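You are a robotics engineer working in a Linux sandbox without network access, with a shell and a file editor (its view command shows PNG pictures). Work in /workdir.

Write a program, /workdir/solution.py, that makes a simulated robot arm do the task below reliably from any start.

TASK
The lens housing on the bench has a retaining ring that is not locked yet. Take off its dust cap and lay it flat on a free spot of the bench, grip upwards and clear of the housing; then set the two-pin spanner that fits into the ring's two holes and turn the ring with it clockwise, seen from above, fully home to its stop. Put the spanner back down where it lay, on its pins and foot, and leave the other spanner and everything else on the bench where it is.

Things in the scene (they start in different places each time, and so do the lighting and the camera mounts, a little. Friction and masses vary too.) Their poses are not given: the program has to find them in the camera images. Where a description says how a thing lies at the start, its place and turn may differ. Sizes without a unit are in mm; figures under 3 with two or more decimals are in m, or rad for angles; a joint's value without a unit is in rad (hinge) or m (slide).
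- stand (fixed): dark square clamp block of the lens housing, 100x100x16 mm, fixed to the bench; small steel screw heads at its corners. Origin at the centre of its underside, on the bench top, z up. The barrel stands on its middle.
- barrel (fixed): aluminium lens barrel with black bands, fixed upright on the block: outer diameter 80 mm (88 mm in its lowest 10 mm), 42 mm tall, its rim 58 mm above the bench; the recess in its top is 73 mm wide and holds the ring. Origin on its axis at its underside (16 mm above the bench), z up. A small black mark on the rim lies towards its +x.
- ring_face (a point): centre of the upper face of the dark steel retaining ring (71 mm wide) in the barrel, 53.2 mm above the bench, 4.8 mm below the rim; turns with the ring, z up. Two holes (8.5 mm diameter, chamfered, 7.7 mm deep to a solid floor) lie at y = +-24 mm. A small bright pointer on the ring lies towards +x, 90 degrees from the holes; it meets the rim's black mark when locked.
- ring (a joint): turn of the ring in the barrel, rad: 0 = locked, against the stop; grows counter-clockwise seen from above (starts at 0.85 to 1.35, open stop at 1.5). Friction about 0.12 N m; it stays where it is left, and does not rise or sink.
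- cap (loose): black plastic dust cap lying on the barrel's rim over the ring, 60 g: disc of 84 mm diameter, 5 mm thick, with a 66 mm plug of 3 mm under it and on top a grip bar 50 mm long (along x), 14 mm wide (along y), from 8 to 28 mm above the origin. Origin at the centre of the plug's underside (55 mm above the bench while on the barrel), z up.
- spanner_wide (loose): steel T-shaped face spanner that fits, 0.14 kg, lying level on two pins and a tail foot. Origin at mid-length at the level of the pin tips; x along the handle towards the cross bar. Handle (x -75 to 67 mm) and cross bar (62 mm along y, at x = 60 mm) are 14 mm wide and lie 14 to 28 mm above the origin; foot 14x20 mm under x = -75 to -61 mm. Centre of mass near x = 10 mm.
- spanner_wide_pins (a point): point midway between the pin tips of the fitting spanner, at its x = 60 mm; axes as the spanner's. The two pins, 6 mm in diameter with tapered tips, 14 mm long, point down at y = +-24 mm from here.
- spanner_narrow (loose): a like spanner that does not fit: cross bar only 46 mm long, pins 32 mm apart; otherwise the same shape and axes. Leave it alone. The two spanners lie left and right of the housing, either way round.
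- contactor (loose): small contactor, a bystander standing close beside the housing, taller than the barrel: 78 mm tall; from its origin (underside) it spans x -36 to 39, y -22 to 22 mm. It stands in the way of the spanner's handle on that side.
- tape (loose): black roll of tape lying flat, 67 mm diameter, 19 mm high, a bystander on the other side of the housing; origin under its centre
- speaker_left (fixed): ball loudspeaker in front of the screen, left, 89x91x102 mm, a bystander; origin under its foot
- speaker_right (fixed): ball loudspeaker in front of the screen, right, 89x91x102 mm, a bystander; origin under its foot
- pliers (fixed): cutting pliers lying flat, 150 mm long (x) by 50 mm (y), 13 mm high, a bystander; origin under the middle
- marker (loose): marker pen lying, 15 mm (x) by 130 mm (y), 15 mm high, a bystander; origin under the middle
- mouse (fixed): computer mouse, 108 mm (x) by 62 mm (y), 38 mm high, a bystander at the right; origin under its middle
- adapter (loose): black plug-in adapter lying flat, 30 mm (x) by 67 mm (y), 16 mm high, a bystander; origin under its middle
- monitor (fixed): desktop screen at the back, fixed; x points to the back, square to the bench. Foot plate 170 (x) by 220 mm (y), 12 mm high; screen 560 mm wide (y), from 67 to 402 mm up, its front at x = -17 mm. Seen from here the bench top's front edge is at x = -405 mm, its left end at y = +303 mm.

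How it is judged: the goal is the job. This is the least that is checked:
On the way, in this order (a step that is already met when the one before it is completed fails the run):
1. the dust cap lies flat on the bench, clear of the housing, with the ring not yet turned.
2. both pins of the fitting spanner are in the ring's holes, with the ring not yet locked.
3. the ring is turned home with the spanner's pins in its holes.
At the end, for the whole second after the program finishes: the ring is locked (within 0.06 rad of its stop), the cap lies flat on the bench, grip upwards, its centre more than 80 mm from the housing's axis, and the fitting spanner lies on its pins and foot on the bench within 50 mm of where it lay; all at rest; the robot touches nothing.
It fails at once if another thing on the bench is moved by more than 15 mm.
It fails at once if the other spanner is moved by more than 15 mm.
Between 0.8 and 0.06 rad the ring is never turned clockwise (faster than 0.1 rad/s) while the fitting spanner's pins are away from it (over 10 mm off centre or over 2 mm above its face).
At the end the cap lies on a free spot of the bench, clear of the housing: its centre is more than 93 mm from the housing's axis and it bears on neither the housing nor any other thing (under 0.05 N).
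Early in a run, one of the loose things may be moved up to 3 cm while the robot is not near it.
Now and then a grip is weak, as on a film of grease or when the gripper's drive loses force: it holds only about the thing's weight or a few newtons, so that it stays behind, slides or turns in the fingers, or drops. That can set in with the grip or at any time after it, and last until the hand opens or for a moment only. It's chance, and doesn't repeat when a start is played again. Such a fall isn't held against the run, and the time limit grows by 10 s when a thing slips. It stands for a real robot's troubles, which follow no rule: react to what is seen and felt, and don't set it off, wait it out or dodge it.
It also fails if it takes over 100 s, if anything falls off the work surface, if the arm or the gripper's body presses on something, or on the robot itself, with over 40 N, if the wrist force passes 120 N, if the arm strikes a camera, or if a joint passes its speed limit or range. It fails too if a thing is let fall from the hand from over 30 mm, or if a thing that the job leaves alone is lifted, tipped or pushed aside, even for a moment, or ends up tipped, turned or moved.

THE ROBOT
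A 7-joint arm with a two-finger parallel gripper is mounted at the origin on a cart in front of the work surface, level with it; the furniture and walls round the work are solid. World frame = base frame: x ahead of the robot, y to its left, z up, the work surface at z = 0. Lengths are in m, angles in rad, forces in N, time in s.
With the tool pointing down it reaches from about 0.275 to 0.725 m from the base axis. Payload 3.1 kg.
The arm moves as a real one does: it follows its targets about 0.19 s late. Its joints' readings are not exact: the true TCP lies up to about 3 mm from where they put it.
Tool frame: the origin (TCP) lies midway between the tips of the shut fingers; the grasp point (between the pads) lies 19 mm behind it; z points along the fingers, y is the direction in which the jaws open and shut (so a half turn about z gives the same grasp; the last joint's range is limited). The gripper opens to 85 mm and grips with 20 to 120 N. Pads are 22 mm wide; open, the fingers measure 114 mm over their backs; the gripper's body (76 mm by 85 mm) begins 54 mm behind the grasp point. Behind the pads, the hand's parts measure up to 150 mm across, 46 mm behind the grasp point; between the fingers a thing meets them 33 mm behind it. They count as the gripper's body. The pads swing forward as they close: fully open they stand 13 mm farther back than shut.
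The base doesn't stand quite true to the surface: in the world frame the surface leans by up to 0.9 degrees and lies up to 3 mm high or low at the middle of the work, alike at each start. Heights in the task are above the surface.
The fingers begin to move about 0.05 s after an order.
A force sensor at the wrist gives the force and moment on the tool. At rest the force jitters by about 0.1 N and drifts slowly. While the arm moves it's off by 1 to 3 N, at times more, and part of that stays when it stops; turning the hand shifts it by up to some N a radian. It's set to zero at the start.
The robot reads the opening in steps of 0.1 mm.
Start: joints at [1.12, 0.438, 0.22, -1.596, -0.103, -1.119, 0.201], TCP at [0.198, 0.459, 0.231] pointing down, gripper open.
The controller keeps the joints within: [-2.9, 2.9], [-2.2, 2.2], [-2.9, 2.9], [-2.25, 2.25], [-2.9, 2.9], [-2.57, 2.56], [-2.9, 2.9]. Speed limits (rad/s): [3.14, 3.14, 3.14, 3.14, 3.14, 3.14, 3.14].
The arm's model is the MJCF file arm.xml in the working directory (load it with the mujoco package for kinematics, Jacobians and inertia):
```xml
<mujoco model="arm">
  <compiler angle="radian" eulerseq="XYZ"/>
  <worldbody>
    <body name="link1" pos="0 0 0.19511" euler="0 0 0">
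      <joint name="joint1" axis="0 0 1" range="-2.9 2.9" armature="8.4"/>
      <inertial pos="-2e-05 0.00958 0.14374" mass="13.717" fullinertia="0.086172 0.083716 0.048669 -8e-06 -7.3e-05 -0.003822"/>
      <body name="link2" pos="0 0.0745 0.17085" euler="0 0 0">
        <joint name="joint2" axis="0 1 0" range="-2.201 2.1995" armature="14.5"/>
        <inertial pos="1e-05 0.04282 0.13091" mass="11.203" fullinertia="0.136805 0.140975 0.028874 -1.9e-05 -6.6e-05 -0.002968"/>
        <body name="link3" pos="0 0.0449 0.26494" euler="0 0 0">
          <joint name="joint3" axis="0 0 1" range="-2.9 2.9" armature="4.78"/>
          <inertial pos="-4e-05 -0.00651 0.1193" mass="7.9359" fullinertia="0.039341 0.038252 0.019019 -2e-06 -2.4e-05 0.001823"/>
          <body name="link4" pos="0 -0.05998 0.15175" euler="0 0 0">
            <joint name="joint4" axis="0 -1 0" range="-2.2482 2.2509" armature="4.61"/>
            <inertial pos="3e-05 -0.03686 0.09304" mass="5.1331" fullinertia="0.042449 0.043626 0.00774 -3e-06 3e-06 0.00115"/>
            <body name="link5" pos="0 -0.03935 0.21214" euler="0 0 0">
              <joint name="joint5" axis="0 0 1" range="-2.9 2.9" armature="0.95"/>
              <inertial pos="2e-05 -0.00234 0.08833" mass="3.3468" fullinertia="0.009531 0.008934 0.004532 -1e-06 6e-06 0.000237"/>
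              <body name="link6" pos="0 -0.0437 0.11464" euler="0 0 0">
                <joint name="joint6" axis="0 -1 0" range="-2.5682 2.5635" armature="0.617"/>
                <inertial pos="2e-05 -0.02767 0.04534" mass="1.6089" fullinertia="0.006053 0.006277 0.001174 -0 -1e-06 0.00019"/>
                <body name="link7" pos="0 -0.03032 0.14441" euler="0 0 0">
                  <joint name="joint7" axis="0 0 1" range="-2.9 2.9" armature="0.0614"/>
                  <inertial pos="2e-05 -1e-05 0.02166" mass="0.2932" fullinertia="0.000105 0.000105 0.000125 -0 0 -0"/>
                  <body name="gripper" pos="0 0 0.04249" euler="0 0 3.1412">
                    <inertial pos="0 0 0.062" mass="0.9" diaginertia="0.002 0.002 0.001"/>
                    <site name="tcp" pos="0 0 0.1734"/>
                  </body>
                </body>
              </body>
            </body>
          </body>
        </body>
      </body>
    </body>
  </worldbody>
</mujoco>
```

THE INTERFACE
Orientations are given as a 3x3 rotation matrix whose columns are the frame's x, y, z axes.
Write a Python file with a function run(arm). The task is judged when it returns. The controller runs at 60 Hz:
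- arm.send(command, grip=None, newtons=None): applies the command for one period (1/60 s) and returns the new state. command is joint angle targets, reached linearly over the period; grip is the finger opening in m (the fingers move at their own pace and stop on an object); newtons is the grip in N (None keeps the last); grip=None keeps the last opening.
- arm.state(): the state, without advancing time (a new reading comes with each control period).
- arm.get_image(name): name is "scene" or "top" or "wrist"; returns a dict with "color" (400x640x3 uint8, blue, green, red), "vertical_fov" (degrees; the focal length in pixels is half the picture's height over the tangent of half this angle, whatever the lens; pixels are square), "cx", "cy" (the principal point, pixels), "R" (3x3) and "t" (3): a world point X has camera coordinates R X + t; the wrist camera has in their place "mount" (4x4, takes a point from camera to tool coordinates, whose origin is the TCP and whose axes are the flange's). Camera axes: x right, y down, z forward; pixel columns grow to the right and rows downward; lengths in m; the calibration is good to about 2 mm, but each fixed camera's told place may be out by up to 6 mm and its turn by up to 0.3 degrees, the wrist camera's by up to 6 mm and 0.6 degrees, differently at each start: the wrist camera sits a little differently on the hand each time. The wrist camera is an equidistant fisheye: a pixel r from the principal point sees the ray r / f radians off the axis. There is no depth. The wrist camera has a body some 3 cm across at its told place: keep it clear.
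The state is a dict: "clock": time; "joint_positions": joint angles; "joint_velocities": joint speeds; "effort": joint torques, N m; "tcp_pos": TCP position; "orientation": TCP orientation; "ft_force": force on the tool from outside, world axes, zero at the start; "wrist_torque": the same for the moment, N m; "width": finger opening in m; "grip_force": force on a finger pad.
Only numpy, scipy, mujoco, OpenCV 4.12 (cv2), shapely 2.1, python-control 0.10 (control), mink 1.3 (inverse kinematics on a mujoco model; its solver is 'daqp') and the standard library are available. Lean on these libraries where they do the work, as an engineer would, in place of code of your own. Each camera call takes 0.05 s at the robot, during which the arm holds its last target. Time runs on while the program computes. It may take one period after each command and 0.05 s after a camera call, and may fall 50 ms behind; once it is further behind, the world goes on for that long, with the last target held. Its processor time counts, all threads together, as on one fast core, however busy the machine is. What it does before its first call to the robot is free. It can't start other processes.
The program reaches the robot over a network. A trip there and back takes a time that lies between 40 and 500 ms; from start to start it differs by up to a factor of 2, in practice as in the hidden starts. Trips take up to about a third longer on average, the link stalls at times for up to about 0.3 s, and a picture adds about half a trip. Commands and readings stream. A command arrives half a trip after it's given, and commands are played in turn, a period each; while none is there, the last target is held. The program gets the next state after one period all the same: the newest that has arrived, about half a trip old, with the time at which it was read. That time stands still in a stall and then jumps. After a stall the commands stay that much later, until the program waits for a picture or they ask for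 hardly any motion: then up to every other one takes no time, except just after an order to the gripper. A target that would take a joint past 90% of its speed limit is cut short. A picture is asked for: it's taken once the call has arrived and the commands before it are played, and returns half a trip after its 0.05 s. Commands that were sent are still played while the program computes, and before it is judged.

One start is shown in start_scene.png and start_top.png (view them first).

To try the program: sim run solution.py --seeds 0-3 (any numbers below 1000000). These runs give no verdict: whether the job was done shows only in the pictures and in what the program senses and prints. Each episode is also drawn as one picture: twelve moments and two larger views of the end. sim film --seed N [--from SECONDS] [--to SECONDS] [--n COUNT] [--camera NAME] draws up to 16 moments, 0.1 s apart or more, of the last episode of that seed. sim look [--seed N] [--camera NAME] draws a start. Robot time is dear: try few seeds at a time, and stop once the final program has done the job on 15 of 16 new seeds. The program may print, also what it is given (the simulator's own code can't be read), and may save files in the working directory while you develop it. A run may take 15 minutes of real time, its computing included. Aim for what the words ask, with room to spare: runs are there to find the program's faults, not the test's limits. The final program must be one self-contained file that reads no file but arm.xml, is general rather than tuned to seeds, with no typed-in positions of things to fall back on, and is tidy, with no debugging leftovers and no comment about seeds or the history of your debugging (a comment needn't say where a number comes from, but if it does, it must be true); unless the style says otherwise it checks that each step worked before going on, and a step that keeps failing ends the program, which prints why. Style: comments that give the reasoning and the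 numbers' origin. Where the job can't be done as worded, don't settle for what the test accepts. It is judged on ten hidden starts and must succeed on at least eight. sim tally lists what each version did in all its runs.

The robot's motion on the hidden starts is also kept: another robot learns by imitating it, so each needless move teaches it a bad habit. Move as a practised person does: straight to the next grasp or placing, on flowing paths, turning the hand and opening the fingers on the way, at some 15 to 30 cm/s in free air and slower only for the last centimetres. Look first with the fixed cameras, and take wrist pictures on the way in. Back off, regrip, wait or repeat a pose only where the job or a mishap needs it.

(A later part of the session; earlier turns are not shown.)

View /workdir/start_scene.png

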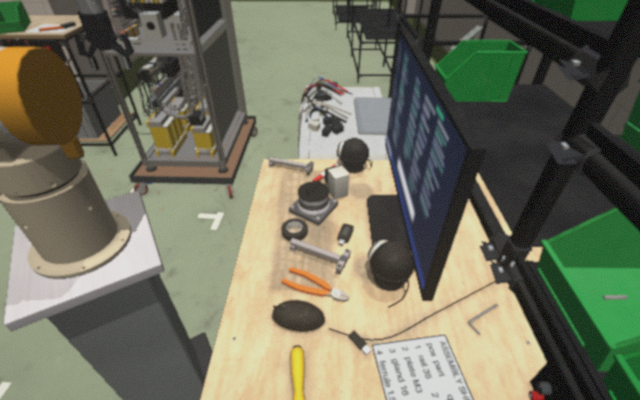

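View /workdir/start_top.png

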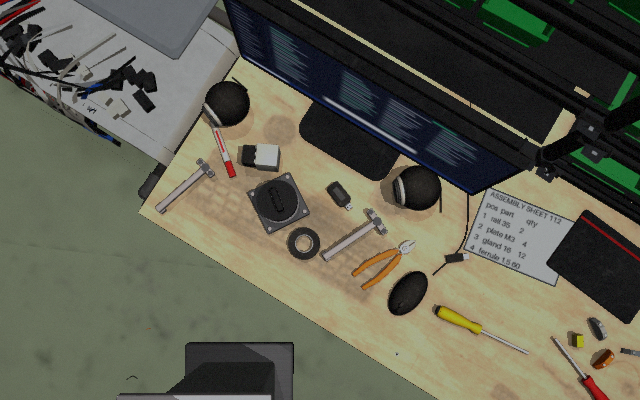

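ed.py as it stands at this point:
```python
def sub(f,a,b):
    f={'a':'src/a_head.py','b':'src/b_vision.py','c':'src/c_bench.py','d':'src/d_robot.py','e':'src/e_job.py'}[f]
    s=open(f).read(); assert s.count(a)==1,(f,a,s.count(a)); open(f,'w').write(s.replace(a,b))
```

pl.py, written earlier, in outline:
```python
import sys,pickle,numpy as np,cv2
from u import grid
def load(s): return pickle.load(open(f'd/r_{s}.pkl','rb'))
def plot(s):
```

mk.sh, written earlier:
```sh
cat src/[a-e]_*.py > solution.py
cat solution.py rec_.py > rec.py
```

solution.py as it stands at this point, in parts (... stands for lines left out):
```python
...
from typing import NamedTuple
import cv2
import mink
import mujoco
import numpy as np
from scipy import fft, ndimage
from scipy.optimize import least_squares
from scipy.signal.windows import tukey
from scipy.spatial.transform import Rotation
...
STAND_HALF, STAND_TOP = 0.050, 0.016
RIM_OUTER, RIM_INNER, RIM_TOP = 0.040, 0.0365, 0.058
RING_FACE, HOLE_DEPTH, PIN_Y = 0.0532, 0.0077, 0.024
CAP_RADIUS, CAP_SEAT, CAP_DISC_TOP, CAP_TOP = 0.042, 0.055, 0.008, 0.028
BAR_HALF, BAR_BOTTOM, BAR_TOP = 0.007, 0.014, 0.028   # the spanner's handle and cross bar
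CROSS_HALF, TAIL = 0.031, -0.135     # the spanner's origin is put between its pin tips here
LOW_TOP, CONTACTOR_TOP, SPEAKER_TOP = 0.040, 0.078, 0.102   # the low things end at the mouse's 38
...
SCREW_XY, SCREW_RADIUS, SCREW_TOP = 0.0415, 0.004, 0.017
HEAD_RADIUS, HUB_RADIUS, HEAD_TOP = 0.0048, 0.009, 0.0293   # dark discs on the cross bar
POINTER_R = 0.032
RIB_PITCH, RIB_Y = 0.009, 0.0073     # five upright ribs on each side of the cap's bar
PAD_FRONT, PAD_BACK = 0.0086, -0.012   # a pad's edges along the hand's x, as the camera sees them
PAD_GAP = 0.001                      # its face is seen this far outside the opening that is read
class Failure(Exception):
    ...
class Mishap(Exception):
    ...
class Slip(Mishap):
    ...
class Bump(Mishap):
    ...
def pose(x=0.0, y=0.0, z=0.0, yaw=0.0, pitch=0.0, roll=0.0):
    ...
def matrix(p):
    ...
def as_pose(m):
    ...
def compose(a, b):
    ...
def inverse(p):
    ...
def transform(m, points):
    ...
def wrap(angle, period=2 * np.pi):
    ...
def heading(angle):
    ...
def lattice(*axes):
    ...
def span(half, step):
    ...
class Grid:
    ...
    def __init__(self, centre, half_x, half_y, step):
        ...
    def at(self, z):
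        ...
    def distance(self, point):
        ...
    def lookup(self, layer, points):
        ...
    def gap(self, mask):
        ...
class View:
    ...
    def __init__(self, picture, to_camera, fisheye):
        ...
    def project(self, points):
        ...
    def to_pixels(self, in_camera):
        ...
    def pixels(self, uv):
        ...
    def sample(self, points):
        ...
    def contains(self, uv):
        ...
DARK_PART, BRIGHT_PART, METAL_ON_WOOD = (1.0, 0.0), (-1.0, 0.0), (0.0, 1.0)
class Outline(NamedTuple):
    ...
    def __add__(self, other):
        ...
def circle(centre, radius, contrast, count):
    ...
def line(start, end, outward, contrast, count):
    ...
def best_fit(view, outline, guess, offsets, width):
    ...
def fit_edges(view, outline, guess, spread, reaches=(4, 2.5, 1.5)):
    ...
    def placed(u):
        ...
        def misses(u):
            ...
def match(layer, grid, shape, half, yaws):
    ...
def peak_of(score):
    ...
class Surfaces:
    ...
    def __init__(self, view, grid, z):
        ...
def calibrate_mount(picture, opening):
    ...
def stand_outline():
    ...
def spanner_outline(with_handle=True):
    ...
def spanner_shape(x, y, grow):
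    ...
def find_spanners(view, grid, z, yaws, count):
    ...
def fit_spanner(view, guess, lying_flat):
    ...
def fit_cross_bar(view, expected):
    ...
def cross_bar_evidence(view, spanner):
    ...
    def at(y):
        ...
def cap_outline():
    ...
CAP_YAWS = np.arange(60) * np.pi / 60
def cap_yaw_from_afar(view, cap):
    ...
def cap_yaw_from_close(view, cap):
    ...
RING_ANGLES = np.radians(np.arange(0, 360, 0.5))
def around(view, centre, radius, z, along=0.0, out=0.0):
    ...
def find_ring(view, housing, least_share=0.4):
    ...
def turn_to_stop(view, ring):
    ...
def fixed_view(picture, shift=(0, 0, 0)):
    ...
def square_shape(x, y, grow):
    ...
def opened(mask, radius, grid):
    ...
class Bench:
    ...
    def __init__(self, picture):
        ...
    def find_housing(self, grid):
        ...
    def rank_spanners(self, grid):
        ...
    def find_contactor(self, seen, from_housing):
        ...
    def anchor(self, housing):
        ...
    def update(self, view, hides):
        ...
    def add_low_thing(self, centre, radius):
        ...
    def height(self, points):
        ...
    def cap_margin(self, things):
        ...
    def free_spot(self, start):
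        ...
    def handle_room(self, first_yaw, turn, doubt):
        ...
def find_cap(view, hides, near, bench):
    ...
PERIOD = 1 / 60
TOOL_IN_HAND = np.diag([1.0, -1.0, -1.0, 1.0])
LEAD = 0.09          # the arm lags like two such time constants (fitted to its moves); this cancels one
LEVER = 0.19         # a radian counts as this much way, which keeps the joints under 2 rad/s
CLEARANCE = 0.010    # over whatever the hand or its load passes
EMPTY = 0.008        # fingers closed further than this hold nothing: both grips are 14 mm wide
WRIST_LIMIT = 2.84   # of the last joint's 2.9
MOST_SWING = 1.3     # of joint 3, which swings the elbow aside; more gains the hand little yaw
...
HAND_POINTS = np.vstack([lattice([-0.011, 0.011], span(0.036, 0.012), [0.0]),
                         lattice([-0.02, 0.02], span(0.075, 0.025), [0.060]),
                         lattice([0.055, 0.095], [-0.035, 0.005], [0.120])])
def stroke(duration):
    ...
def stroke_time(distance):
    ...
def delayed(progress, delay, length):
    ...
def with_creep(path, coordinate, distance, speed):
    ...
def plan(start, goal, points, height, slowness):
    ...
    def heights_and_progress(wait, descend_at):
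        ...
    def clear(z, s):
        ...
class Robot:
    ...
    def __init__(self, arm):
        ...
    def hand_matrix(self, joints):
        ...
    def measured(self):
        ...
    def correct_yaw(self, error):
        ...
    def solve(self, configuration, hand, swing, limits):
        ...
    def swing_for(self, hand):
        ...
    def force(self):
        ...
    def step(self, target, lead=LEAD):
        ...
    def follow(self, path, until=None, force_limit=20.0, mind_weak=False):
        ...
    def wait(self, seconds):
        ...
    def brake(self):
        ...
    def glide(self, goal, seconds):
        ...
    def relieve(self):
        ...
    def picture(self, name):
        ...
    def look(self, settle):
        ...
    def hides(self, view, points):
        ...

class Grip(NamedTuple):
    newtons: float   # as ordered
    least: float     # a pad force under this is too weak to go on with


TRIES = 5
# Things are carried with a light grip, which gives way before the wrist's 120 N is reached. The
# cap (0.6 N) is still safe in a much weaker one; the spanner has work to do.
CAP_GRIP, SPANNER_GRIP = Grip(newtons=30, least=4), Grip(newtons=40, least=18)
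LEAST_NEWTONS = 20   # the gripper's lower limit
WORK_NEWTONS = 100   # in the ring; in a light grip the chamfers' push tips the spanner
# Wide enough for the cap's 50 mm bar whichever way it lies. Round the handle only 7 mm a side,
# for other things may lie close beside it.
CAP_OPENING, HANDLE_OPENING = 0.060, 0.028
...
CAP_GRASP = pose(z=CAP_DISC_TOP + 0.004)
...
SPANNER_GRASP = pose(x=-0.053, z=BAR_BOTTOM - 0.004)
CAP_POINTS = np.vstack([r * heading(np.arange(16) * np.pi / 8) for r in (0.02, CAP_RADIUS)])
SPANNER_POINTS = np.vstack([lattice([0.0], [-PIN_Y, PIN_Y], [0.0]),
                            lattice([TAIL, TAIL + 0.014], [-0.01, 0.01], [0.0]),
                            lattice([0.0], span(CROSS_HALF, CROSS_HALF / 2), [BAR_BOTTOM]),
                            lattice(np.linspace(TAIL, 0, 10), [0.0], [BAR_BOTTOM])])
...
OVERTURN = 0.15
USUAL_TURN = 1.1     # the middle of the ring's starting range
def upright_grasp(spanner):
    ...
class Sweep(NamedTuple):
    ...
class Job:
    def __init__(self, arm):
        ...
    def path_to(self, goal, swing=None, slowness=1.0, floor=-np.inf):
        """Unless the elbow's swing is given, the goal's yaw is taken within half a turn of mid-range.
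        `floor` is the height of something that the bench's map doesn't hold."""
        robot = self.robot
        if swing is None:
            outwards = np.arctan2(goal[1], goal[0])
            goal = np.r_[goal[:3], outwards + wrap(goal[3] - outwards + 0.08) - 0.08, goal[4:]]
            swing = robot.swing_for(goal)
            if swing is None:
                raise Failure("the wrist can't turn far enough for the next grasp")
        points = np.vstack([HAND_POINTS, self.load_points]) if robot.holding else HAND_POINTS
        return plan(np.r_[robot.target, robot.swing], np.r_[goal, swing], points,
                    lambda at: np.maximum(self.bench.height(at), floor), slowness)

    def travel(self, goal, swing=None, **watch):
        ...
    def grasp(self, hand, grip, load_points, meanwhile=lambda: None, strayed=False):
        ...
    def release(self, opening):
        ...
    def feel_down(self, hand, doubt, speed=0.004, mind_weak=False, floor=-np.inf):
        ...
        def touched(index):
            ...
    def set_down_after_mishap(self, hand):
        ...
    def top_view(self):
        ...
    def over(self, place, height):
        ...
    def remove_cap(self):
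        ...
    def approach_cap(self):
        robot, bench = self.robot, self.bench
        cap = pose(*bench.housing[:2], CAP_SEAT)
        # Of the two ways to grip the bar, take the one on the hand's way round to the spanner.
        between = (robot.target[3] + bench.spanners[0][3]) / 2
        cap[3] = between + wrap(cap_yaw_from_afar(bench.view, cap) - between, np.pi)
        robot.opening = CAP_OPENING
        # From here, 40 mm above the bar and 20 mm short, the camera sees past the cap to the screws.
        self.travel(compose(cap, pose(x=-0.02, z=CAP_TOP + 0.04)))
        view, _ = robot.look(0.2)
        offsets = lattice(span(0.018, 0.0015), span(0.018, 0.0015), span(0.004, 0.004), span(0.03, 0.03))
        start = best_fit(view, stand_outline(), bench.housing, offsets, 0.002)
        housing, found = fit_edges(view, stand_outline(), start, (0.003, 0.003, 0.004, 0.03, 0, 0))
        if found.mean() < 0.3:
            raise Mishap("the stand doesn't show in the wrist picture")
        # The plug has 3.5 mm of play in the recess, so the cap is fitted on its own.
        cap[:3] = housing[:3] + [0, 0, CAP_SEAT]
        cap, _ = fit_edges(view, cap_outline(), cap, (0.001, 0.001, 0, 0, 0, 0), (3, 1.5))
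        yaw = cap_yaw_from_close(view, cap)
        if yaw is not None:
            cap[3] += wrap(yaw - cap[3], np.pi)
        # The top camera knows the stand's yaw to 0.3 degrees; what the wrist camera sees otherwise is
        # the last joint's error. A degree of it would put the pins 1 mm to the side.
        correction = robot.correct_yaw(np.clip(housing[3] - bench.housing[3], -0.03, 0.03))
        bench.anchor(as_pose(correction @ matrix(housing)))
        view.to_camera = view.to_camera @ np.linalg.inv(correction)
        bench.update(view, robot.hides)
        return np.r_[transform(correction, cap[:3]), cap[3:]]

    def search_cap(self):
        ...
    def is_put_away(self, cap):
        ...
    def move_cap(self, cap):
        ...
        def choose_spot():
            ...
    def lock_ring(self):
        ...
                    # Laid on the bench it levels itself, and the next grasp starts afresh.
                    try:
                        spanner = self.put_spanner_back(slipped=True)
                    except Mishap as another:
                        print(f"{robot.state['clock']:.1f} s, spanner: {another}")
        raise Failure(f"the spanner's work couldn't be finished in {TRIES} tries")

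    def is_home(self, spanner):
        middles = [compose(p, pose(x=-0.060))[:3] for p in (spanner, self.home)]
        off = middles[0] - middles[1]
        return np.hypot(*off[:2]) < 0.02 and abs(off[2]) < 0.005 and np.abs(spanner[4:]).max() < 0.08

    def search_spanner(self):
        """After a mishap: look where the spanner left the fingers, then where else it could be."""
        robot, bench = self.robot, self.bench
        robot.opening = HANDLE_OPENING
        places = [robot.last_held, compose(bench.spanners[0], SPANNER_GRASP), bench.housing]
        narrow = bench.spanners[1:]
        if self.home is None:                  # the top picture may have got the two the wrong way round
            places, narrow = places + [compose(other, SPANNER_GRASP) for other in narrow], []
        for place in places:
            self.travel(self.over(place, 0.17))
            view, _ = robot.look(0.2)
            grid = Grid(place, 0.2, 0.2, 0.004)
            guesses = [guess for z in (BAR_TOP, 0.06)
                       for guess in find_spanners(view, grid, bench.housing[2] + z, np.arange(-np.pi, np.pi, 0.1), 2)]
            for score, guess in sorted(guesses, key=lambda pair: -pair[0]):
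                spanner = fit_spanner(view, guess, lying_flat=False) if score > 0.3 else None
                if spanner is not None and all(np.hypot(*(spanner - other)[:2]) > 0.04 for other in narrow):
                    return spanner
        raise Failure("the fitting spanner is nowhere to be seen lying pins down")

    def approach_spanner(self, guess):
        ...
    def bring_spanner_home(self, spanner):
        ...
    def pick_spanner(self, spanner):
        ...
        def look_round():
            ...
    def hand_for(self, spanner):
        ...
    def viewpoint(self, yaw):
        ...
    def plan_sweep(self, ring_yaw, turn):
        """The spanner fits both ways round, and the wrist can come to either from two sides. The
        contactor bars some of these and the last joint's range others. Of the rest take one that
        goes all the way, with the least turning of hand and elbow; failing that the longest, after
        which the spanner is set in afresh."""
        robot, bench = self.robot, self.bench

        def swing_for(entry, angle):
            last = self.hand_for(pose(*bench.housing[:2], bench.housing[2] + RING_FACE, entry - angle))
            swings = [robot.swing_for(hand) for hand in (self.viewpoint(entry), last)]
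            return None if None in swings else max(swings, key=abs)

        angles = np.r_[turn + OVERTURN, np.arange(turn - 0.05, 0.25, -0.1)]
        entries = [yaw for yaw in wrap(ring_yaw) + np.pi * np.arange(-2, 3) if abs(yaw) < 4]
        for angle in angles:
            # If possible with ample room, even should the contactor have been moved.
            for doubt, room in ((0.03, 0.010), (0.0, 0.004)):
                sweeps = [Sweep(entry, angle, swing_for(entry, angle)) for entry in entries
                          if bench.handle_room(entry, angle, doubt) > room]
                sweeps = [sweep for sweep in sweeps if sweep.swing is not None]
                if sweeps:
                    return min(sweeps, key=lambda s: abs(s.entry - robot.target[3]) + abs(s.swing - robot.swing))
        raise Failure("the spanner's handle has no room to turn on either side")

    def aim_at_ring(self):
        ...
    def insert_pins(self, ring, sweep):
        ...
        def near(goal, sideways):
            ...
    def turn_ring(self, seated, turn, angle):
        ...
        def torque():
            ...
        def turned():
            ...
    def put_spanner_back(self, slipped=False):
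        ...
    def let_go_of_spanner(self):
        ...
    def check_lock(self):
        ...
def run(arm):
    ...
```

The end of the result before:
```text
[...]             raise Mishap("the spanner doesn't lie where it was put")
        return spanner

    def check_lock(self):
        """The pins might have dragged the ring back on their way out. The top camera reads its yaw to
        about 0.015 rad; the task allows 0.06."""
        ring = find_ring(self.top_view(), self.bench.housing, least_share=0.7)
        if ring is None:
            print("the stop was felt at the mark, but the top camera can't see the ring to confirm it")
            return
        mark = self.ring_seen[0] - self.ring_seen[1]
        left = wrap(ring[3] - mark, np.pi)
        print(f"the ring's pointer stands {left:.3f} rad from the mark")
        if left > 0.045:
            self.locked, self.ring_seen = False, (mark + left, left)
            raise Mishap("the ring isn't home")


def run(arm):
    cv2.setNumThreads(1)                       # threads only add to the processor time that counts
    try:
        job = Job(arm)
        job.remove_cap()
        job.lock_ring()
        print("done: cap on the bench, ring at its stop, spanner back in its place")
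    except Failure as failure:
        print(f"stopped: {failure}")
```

```bash
cd /workdir && python - <<'E'
from ed import sub
sub('e','''# Things are carried with a light grip, which gives way before the wrist's 120 N is reached. The
# cap (0.6 N) is still safe in a much weaker one; the spanner has work to do.''','''# Things are carried with a light grip, so that a knock shifts them rather than loading the wrist.
# The cap (0.6 N) is still safe in a much weaker one; the spanner has work to do.''')
sub('e','''            outwards = np.arctan2(goal[1], goal[0])
            goal = np.r_[goal[:3], outwards + wrap(goal[3] - outwards + 0.08) - 0.08, goal[4:]]
''','''            outwards = np.arctan2(goal[1], goal[0])
            goal = np.r_[goal[:3], outwards + wrap(goal[3] - outwards), goal[4:]]
''')
sub('e',"cap, _ = fit_edges(view, cap_outline(), cap, (0.001","cap, found = fit_edges(view, cap_outline(), cap, (0.001")
sub('e','''        bench.update(view, robot.hides)
        return np.r_''','''        bench.update(view, robot.hides)
        if found.mean() < 0.3:
            raise Mishap("the cap doesn't sit on the barrel as described")
        return np.r_''')
sub('e','''        contactor bars some of these and the last joint's range others. Of the rest take one that
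        goes all the way, with the least turning of hand and elbow; failing that the longest, after
        which the spanner is set in afresh."""''','''        contactor or a speaker bars some of these and the last joint's range others. Of the rest take
        one that goes all the way, with the least turning of hand and elbow; failing that the longest,
        after which the spanner is set in afresh."""''')
sub('e','''    def is_home(self, spanner):
''','''    def is_home(self, spanner):
        """Level on the bench and within 20 mm of where it lay; the task allows 50."""
''')
sub('e','''            grid = Grid(place, 0.2, 0.2, 0.004)
''','''            grid = Grid(place, 0.2, 0.2, 0.004)
            # It lies on the bench, or about as high as the barrel if it leans on something.
''')
E
sh mk.sh; python - <<'E'
from pl import *
import glob
A=[]
for fn in sorted(glob.glob('d/r_*.pkl')):
    r=pickle.load(open(fn,'rb')); T=[p for p in r['pics'] if p[0]=='top']
    if len(T)<3: continue
    a,b=[cv2.cvtColor(p[1]['color'],6)[70:370,140:500] for p in (T[0],T[2])]
    o=np.dstack([a,a,b]).copy(); cv2.putText(o,fn[4:-4],(4,20),0,.7,(0,255,255),2); A.append(o)
cv2.imwrite('a.png',grid(A,5))
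E
```

View /workdir/a.png

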